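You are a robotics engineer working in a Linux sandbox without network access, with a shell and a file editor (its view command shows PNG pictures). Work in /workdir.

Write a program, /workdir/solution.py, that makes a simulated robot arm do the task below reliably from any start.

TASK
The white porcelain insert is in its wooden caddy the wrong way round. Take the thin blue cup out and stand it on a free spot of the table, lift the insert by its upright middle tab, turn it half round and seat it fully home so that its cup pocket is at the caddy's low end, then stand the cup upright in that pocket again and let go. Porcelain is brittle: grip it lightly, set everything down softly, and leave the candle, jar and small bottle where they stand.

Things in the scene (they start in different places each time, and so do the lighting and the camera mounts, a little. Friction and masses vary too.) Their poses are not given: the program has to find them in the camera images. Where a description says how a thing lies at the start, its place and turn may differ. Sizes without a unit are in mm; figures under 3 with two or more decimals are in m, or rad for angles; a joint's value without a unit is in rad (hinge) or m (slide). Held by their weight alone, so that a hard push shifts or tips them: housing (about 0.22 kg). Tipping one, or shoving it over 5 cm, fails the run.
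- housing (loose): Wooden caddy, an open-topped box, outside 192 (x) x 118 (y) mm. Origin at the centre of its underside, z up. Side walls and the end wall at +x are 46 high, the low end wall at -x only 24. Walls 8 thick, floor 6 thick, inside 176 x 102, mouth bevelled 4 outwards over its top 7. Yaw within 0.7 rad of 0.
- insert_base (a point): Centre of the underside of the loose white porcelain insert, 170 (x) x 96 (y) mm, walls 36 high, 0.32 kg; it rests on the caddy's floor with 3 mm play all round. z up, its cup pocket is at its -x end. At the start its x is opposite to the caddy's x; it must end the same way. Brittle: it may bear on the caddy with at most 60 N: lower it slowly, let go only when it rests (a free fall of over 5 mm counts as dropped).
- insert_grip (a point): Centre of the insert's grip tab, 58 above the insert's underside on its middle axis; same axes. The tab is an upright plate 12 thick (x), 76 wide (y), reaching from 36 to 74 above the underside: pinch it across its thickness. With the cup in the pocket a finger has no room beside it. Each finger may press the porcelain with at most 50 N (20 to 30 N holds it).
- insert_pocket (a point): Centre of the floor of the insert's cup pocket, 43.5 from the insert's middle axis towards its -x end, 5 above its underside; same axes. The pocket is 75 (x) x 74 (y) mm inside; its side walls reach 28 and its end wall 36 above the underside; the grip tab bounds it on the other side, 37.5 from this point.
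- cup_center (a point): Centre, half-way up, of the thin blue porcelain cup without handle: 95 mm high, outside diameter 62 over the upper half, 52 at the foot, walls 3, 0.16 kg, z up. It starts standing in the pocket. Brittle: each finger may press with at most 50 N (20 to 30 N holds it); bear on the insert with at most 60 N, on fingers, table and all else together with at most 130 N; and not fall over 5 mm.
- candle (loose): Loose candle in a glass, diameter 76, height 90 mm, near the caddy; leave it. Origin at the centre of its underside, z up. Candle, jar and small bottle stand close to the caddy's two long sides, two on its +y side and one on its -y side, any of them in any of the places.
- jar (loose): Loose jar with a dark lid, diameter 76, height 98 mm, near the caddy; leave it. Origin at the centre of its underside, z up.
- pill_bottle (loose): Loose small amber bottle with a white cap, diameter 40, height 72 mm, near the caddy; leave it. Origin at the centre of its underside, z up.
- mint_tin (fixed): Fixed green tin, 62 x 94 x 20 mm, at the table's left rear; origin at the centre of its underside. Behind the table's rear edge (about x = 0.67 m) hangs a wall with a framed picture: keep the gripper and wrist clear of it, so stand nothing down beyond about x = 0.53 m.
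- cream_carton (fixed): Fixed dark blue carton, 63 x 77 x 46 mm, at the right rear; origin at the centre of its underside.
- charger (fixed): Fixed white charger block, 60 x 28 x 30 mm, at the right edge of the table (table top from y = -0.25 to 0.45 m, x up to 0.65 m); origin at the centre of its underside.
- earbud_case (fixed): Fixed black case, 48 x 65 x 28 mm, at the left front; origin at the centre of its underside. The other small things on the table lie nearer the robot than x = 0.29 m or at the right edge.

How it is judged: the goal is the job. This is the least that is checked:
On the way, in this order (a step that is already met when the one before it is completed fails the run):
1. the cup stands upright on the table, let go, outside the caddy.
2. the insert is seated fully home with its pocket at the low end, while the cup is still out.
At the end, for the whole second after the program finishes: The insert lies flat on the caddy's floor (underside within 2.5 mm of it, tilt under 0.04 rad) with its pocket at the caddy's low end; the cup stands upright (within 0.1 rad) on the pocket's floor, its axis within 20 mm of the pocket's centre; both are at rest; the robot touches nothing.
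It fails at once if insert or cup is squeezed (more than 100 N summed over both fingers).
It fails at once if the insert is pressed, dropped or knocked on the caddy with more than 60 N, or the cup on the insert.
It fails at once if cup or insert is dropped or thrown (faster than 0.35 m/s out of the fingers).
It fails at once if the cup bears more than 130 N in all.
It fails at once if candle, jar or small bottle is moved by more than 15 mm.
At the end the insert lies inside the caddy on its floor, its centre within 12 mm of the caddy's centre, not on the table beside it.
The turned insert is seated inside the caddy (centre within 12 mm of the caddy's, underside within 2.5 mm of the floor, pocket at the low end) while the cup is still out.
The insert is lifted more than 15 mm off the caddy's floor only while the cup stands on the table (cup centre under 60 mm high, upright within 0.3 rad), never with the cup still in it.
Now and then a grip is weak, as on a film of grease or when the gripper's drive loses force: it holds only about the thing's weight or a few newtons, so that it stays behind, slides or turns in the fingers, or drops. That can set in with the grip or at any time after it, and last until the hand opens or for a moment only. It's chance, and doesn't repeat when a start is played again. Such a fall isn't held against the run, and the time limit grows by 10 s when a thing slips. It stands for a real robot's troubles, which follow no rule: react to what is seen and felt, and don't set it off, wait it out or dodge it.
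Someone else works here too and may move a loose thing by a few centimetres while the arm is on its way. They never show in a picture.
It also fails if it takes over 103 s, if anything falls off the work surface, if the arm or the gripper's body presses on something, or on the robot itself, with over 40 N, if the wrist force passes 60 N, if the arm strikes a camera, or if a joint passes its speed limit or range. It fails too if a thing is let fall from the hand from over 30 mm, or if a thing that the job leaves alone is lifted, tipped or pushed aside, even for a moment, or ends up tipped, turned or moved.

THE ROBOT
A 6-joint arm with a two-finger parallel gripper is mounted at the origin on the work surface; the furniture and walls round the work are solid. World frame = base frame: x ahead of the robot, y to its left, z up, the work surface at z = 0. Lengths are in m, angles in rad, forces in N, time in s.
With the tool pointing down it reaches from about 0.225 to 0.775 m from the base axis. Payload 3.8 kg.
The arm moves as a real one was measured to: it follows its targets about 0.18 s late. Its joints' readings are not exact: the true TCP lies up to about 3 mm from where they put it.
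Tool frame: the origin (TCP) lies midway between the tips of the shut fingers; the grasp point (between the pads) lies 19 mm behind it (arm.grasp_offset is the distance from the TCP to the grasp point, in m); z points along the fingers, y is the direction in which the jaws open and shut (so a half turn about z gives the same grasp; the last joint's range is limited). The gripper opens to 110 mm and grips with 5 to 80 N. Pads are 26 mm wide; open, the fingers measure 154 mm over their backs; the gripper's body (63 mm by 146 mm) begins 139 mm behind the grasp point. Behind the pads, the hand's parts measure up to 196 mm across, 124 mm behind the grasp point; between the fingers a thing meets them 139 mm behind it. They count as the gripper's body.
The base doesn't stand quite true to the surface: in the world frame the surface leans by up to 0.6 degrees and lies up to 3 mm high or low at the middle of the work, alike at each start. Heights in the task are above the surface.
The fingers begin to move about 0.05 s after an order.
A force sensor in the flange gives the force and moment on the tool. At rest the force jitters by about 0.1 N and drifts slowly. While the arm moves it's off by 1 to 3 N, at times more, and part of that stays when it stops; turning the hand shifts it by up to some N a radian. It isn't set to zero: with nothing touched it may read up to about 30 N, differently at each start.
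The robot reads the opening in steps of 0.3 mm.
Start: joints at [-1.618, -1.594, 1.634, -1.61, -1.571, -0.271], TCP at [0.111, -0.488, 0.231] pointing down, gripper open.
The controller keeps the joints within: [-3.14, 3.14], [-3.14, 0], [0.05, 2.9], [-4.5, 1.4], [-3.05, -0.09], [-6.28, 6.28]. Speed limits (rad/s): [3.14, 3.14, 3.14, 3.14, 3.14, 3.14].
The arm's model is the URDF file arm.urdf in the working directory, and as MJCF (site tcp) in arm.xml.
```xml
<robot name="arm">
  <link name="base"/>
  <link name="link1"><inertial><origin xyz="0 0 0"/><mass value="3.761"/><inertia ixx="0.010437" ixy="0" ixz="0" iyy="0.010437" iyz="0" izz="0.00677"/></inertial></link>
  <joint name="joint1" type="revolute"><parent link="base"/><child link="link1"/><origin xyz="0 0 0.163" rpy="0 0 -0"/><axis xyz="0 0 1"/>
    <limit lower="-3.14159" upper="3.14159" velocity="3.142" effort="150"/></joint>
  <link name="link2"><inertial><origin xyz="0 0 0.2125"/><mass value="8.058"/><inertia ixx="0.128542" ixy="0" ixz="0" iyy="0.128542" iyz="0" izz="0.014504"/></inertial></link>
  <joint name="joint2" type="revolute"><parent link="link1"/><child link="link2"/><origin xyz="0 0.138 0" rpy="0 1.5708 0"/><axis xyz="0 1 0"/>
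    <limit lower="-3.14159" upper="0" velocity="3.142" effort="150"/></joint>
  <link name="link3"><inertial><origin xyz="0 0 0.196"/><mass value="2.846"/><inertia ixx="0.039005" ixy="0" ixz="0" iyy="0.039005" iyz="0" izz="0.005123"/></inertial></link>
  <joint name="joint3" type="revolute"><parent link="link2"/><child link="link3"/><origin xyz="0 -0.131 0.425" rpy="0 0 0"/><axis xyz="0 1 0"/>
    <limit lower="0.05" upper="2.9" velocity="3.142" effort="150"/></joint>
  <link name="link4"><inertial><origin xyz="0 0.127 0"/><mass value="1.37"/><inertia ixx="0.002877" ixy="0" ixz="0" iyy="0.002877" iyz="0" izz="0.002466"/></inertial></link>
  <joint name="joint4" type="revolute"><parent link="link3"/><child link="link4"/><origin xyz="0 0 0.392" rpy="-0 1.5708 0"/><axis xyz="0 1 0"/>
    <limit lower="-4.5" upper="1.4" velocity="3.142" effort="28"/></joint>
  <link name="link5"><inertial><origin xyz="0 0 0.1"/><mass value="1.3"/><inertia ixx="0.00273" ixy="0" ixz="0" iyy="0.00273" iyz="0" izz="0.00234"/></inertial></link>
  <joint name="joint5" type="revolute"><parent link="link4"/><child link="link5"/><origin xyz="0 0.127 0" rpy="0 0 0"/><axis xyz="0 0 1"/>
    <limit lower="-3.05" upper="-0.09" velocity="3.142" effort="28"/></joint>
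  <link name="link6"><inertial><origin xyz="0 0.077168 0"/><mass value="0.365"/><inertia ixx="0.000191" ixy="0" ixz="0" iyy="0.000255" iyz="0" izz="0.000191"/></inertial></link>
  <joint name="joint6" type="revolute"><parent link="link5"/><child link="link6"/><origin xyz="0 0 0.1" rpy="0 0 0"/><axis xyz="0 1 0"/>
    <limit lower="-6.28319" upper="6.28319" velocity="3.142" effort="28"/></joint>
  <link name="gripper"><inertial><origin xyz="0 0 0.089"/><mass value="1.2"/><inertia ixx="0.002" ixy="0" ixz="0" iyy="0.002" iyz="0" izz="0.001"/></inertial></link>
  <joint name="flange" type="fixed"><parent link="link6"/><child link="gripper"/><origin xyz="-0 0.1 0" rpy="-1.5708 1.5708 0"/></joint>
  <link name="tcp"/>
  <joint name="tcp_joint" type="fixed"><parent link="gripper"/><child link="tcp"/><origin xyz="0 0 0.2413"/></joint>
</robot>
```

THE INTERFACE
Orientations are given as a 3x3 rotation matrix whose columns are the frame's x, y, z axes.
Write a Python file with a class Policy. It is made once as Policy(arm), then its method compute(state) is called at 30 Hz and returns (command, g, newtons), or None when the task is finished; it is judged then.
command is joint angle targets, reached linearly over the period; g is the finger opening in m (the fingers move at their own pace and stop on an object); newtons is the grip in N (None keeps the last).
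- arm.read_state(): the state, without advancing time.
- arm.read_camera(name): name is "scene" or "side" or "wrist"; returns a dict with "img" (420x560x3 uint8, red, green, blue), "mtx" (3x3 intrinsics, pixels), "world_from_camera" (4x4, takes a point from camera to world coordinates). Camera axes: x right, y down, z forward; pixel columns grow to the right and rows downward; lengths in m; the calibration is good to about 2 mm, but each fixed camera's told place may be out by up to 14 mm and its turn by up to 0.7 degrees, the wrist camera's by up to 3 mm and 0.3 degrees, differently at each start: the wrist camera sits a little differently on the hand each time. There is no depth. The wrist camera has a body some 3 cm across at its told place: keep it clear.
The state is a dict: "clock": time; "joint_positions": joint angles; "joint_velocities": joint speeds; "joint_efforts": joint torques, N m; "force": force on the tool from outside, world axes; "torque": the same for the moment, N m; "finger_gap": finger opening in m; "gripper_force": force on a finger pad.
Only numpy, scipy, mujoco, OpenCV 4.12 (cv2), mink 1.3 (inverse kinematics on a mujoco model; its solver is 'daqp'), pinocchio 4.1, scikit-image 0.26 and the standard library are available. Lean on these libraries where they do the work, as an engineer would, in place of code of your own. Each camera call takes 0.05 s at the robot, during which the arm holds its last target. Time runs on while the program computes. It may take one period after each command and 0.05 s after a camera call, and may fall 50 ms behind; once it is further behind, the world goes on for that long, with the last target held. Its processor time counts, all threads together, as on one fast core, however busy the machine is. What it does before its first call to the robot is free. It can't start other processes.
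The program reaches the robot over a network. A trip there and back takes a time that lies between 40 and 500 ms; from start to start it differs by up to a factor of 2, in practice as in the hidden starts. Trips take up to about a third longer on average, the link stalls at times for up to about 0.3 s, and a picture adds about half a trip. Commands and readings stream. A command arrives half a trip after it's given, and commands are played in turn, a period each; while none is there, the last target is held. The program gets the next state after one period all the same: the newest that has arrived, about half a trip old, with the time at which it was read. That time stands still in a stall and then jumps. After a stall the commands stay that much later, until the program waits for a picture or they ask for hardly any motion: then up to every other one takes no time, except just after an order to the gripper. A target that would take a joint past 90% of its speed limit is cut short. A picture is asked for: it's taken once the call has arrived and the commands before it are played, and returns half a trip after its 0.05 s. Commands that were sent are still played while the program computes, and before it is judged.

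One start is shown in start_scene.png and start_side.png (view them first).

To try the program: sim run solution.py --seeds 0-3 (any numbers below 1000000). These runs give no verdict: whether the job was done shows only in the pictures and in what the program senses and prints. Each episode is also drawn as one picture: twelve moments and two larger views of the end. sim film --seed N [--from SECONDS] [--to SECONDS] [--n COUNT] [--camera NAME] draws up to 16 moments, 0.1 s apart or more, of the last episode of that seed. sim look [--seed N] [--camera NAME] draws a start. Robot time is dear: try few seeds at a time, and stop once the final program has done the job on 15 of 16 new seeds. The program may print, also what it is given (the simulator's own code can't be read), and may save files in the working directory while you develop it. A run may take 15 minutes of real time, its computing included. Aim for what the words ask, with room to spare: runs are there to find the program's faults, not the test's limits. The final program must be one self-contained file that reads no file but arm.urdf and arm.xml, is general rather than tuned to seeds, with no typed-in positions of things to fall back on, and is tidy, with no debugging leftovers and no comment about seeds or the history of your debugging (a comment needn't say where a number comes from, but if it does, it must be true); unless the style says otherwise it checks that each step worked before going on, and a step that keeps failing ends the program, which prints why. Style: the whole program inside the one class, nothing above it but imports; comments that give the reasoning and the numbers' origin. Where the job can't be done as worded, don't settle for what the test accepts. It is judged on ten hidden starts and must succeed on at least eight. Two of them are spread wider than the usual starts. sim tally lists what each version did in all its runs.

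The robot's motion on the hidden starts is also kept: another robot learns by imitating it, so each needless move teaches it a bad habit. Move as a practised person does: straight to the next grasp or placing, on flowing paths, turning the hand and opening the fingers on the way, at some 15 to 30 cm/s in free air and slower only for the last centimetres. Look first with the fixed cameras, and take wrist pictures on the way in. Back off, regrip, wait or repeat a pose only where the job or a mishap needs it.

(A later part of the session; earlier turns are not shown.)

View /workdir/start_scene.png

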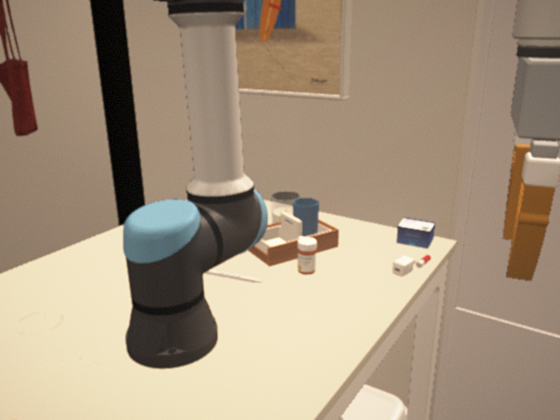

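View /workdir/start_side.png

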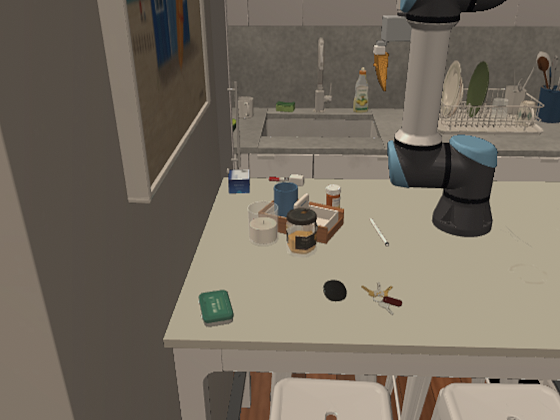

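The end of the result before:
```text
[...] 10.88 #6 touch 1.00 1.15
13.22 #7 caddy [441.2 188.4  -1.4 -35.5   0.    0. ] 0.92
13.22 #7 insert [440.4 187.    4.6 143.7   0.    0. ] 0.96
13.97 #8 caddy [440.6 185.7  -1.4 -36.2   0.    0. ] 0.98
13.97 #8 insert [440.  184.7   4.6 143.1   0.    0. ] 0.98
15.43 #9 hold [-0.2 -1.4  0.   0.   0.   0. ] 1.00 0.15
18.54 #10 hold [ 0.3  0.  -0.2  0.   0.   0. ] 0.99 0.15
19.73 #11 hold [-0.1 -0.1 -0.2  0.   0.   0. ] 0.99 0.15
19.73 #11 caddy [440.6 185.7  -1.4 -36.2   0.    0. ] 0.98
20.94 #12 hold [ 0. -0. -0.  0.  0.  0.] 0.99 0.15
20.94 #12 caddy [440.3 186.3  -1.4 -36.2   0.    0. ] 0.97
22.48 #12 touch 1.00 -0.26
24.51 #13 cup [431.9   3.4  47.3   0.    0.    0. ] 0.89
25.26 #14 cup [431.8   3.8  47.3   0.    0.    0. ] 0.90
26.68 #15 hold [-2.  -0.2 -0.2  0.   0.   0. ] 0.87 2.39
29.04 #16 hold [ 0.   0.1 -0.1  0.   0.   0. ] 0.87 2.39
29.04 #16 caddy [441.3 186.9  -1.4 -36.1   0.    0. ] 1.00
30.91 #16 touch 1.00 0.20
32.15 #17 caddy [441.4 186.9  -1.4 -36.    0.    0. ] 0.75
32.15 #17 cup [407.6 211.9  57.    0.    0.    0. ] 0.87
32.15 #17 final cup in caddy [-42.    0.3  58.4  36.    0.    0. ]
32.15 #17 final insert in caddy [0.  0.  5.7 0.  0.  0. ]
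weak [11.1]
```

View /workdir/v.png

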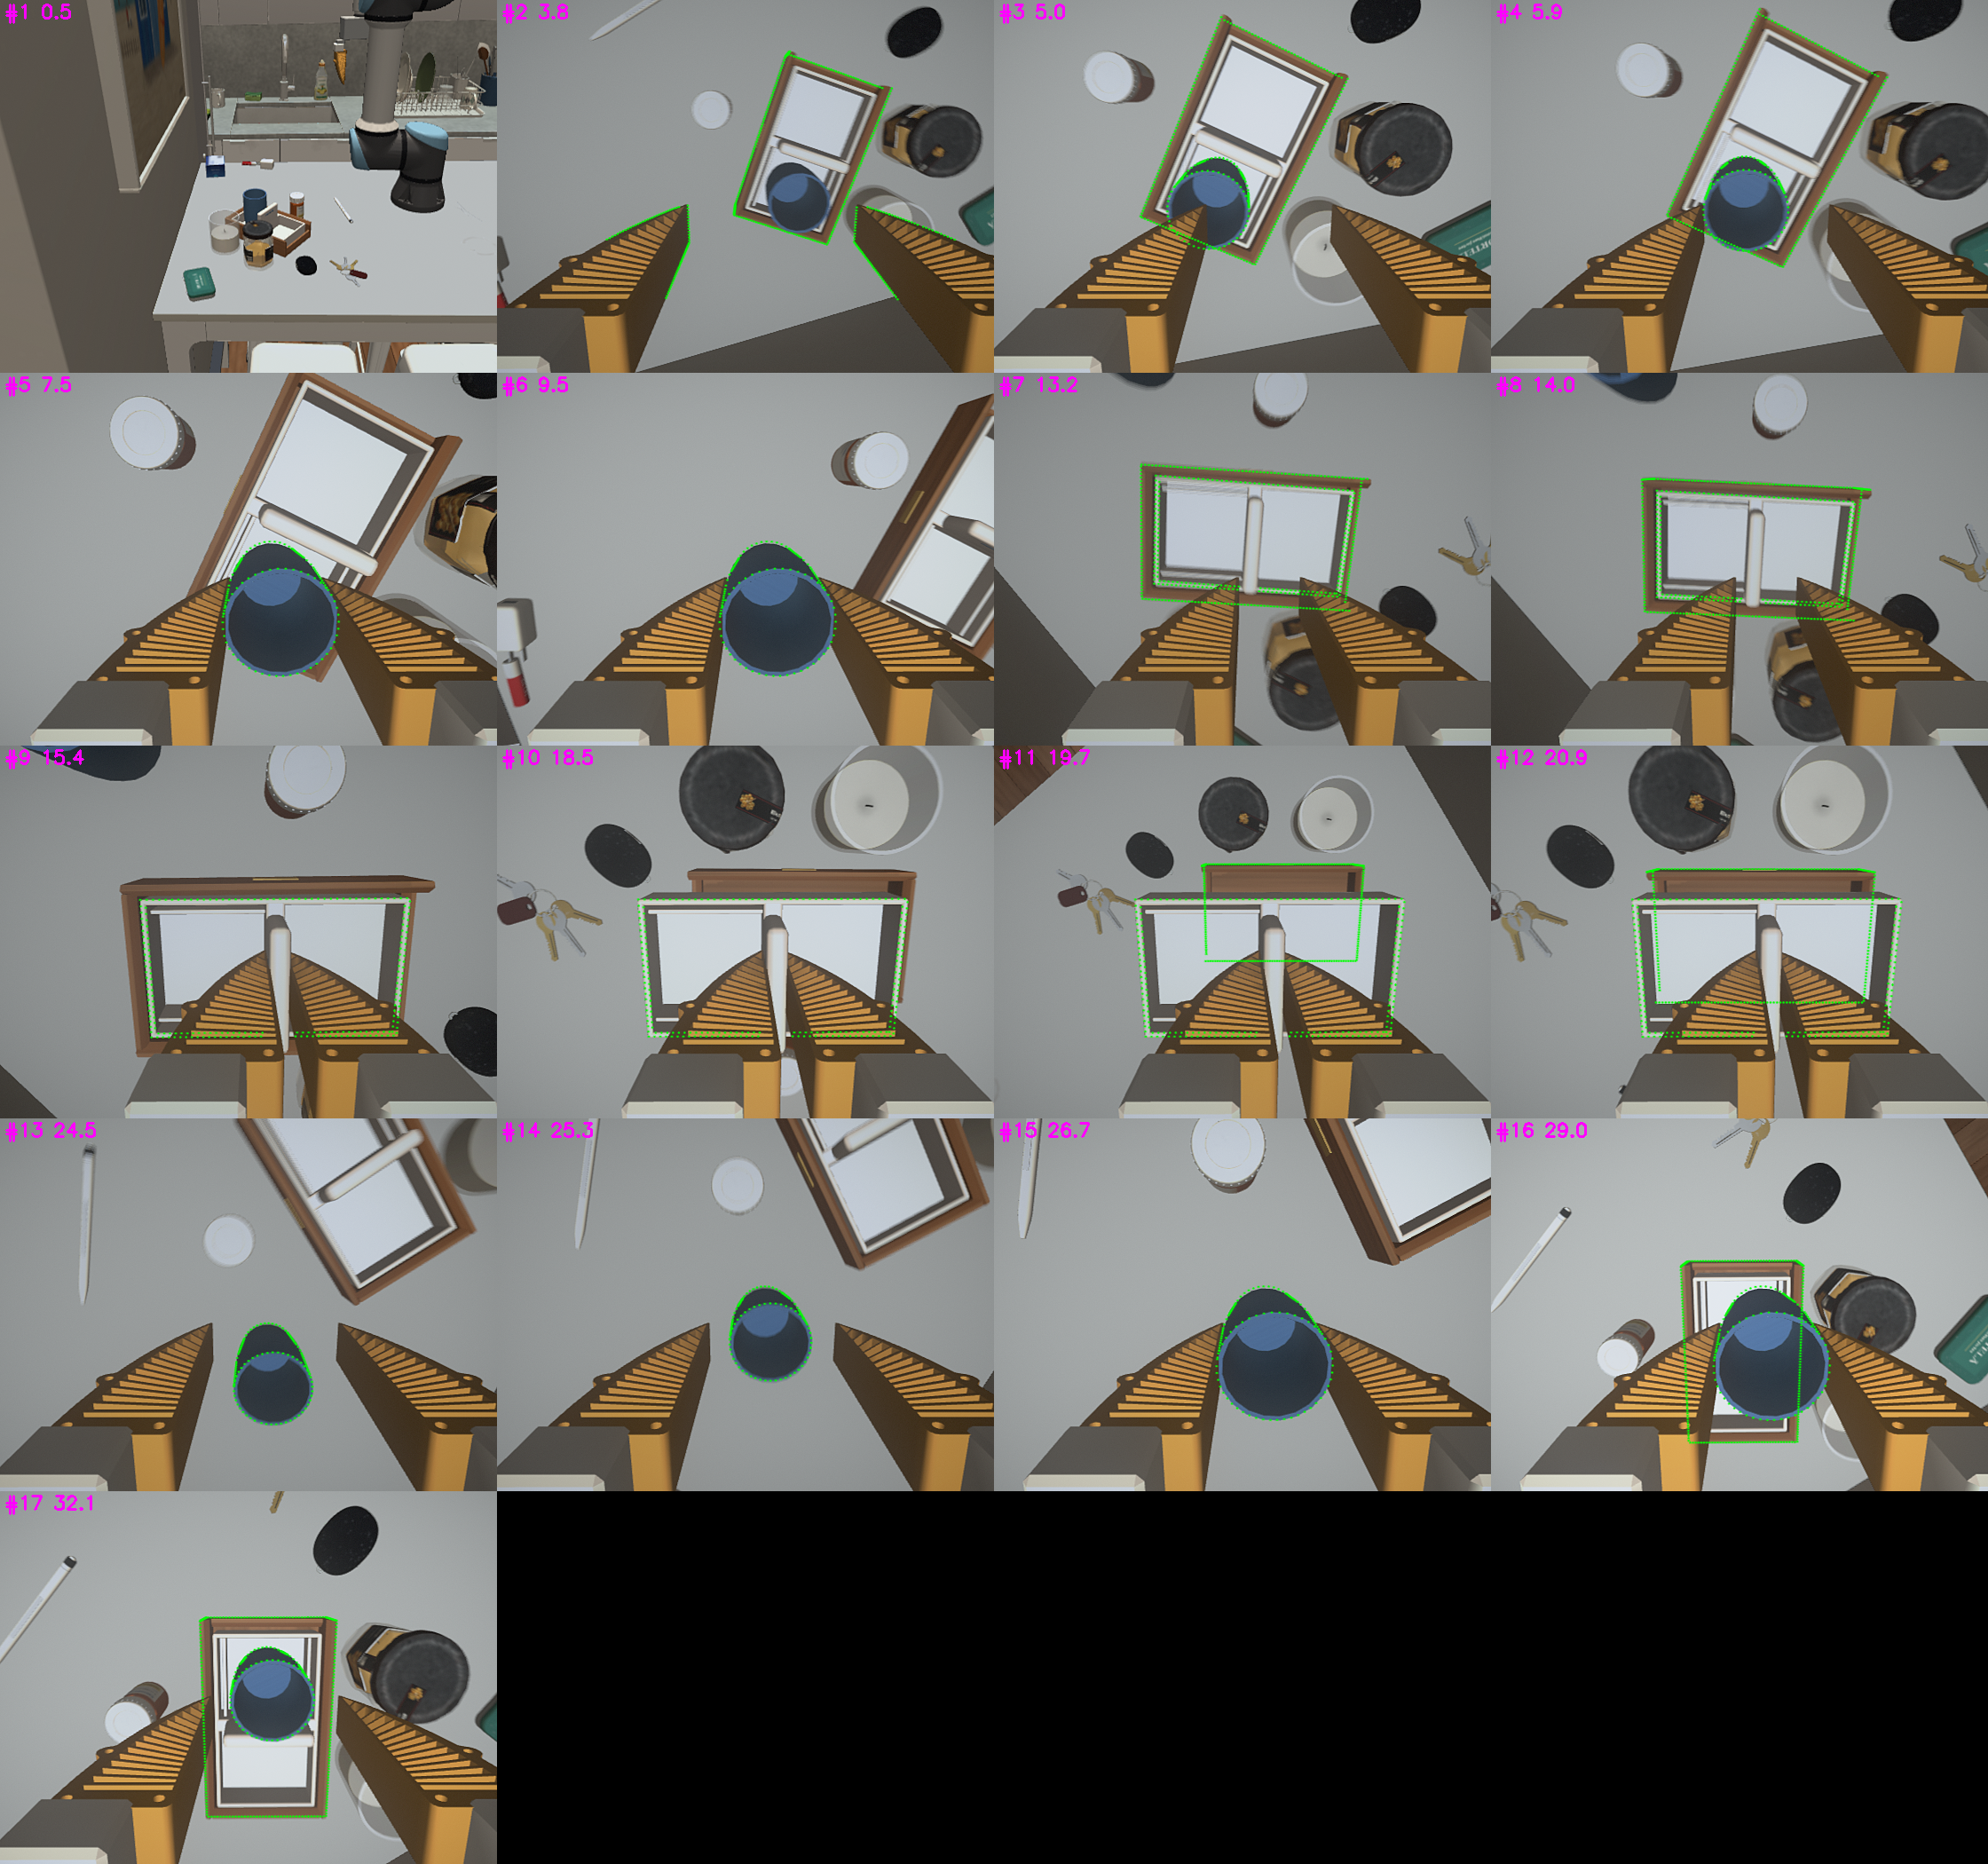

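View /workdir/v2.png

```bash
cd /workdir; python - <<'E'
import pickle,cv2,numpy as np
d=pickle.load(open('data/r_1799215671209.pkl','rb')); rows=[[],[]]
for i in (4,5,6,13,14):
    im=d['shots'][i][1]['img'].astype(np.float32)+4; im/=np.median(im[:150].reshape(-1,3),0); t=np.log(im[...,0]/im[...,2])
    rows[0].append(d['shots'][i][1]['img'][160:360,230:400,::-1]); rows[1].append(cv2.applyColorMap(np.uint8(np.clip(128-t*160,0,255)),cv2.COLORMAP_JET)[160:360,230:400])
    print(np.round(t[170:350:12,315],2))
cv2.imwrite('v3.png',cv2.resize(np.vstack([np.hstack(r) for r in rows]),None,fx=2.3,fy=2.3))
E
```

View /workdir/v3.png

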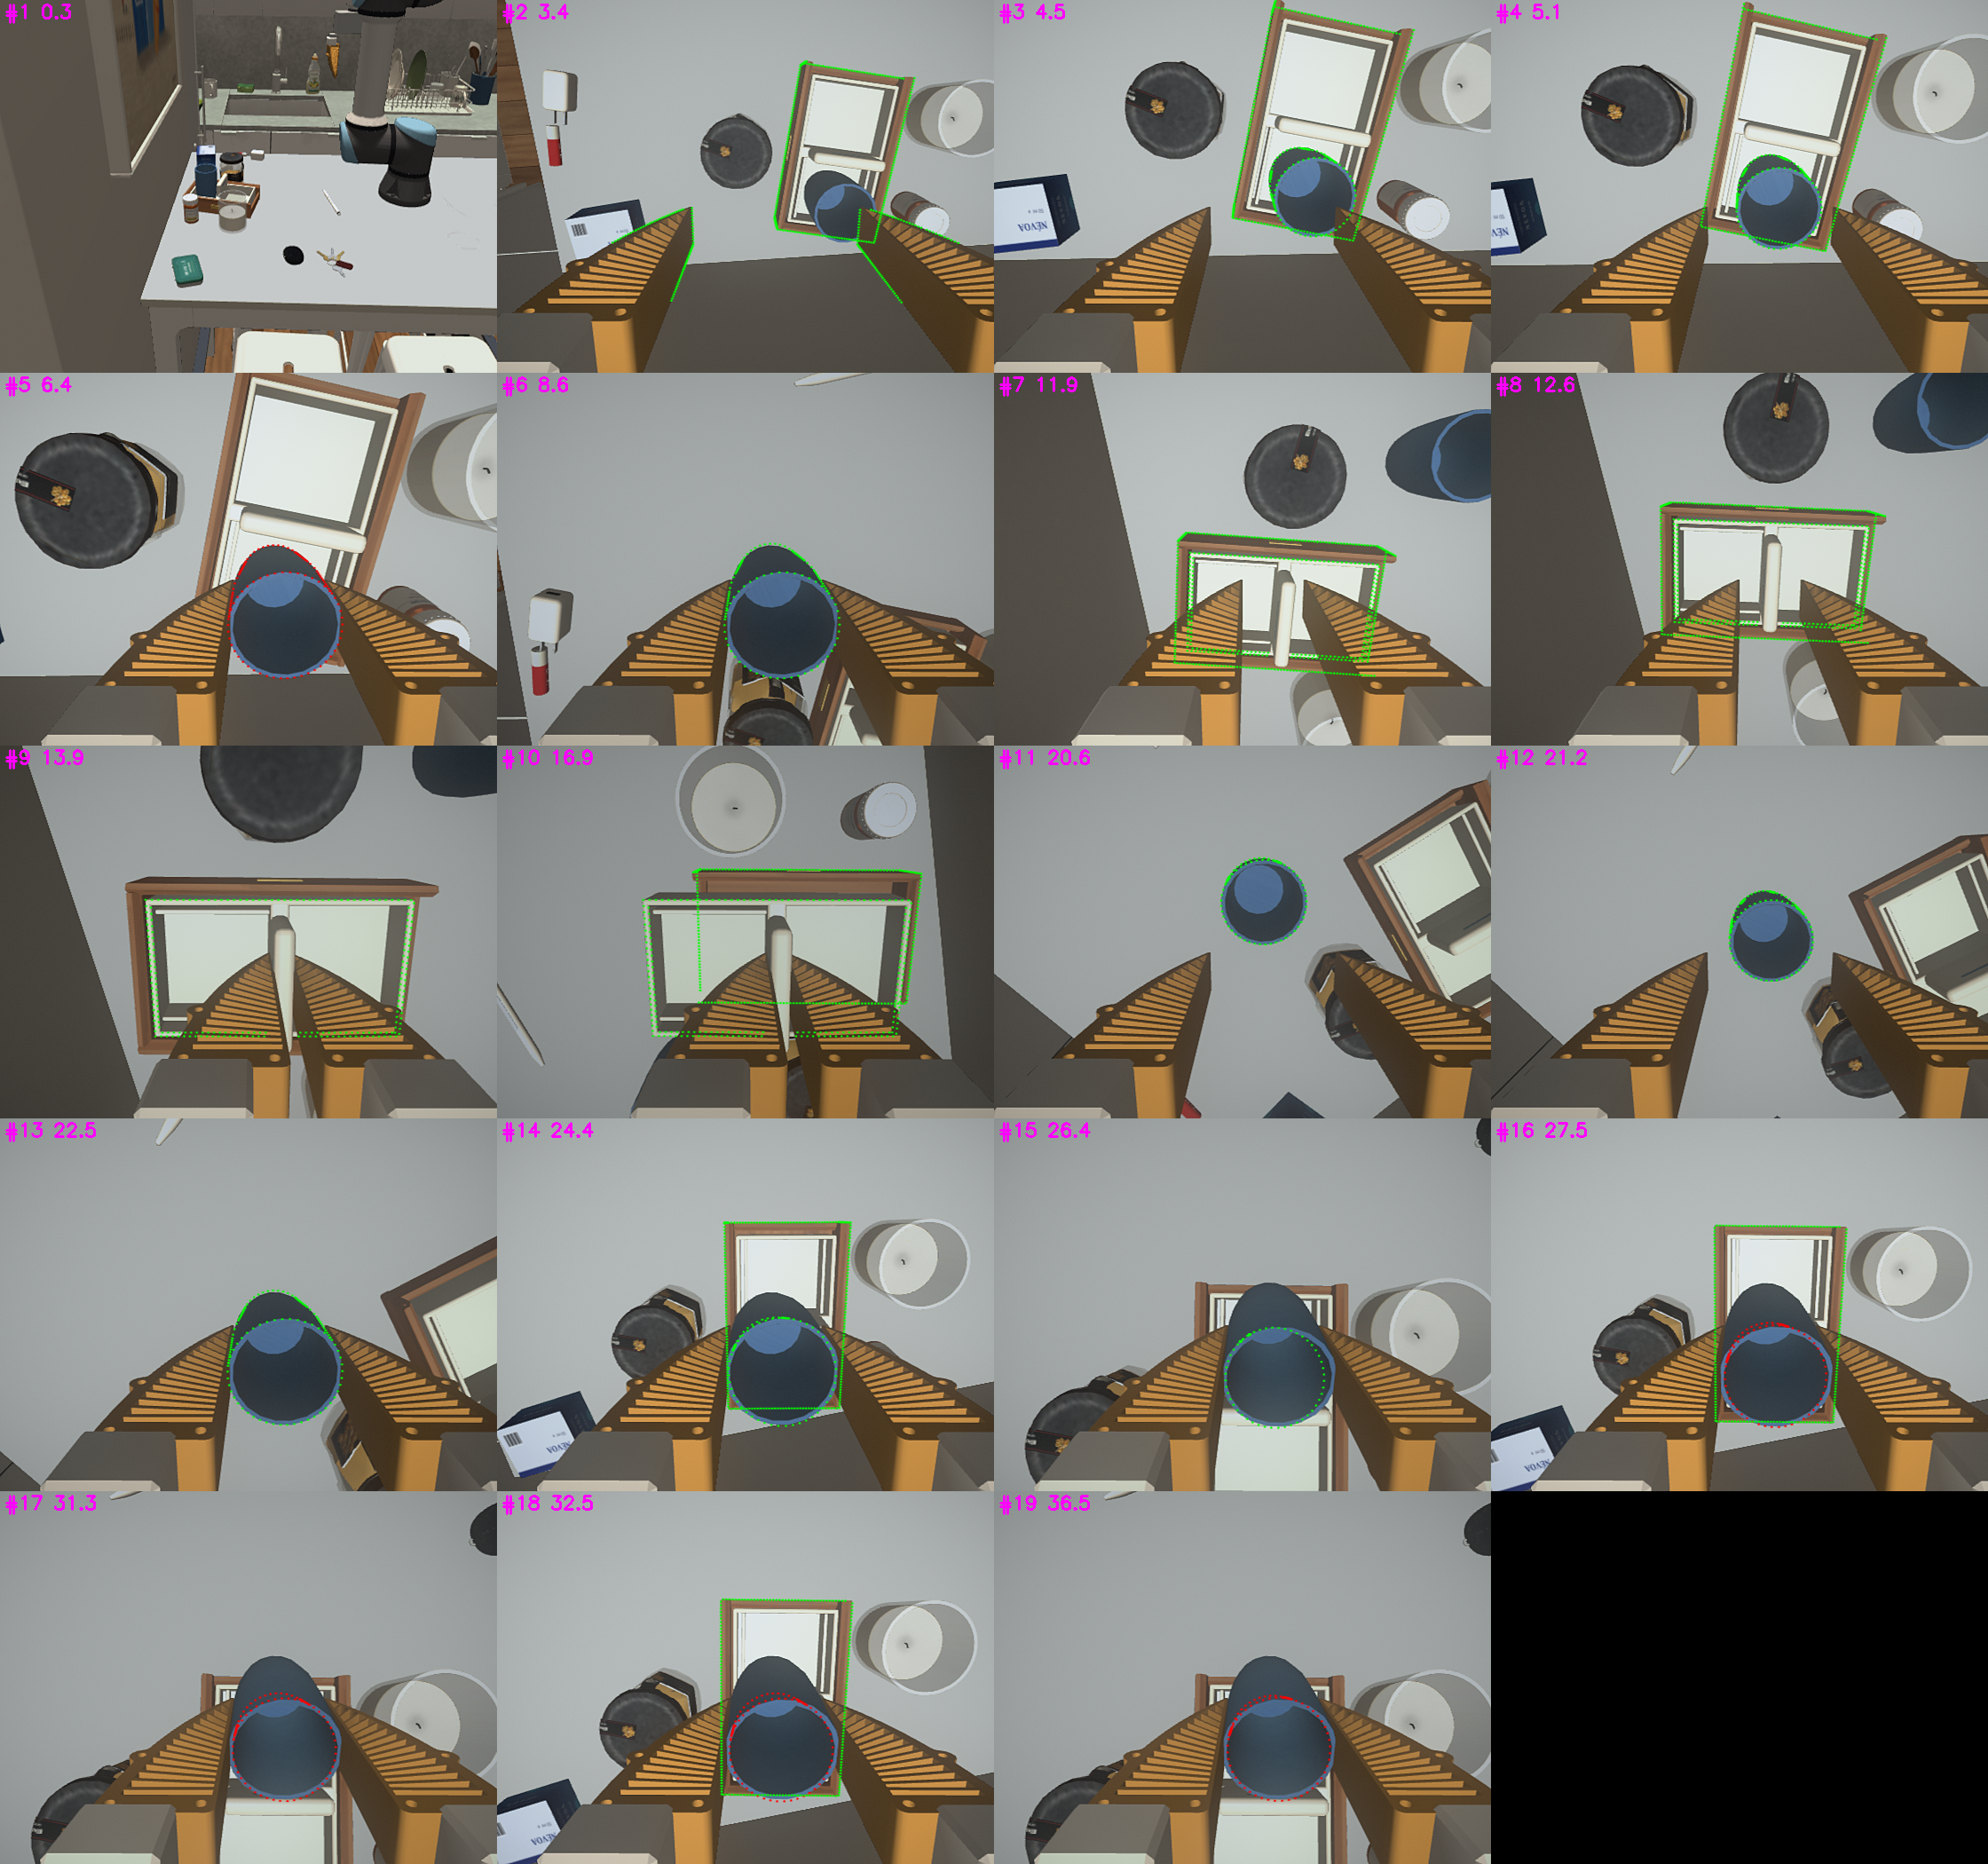

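```text
[ 0.01 -0.1  -0.5  -0.52 -0.56 -0.56 -0.23 -0.21 -0.18 -0.61 -0.01  0.14
  0.15  0.16  0.16]
[ 0.02  0.07  0.02 -0.1  -0.16 -0.53 -0.58 -0.58 -0.36 -0.32 -0.33 -0.37
 -0.3  -0.25 -0.32]
[ 0.   -0.    0.   -0.19 -0.2  -0.56 -0.58 -0.59 -0.35 -0.32 -0.28 -0.31
 -0.26 -0.27 -0.26]
[-0.    0.    0.   -0.17 -0.2  -0.54 -0.57 -0.58 -0.33 -0.34 -0.31 -0.31
 -0.28 -0.2  -0.18]
[ 0.01  0.01  0.02 -0.1  -0.14 -0.54 -0.57 -0.56 -0.33 -0.33 -0.33 -0.32
 -0.26 -0.27 -0.24]
```

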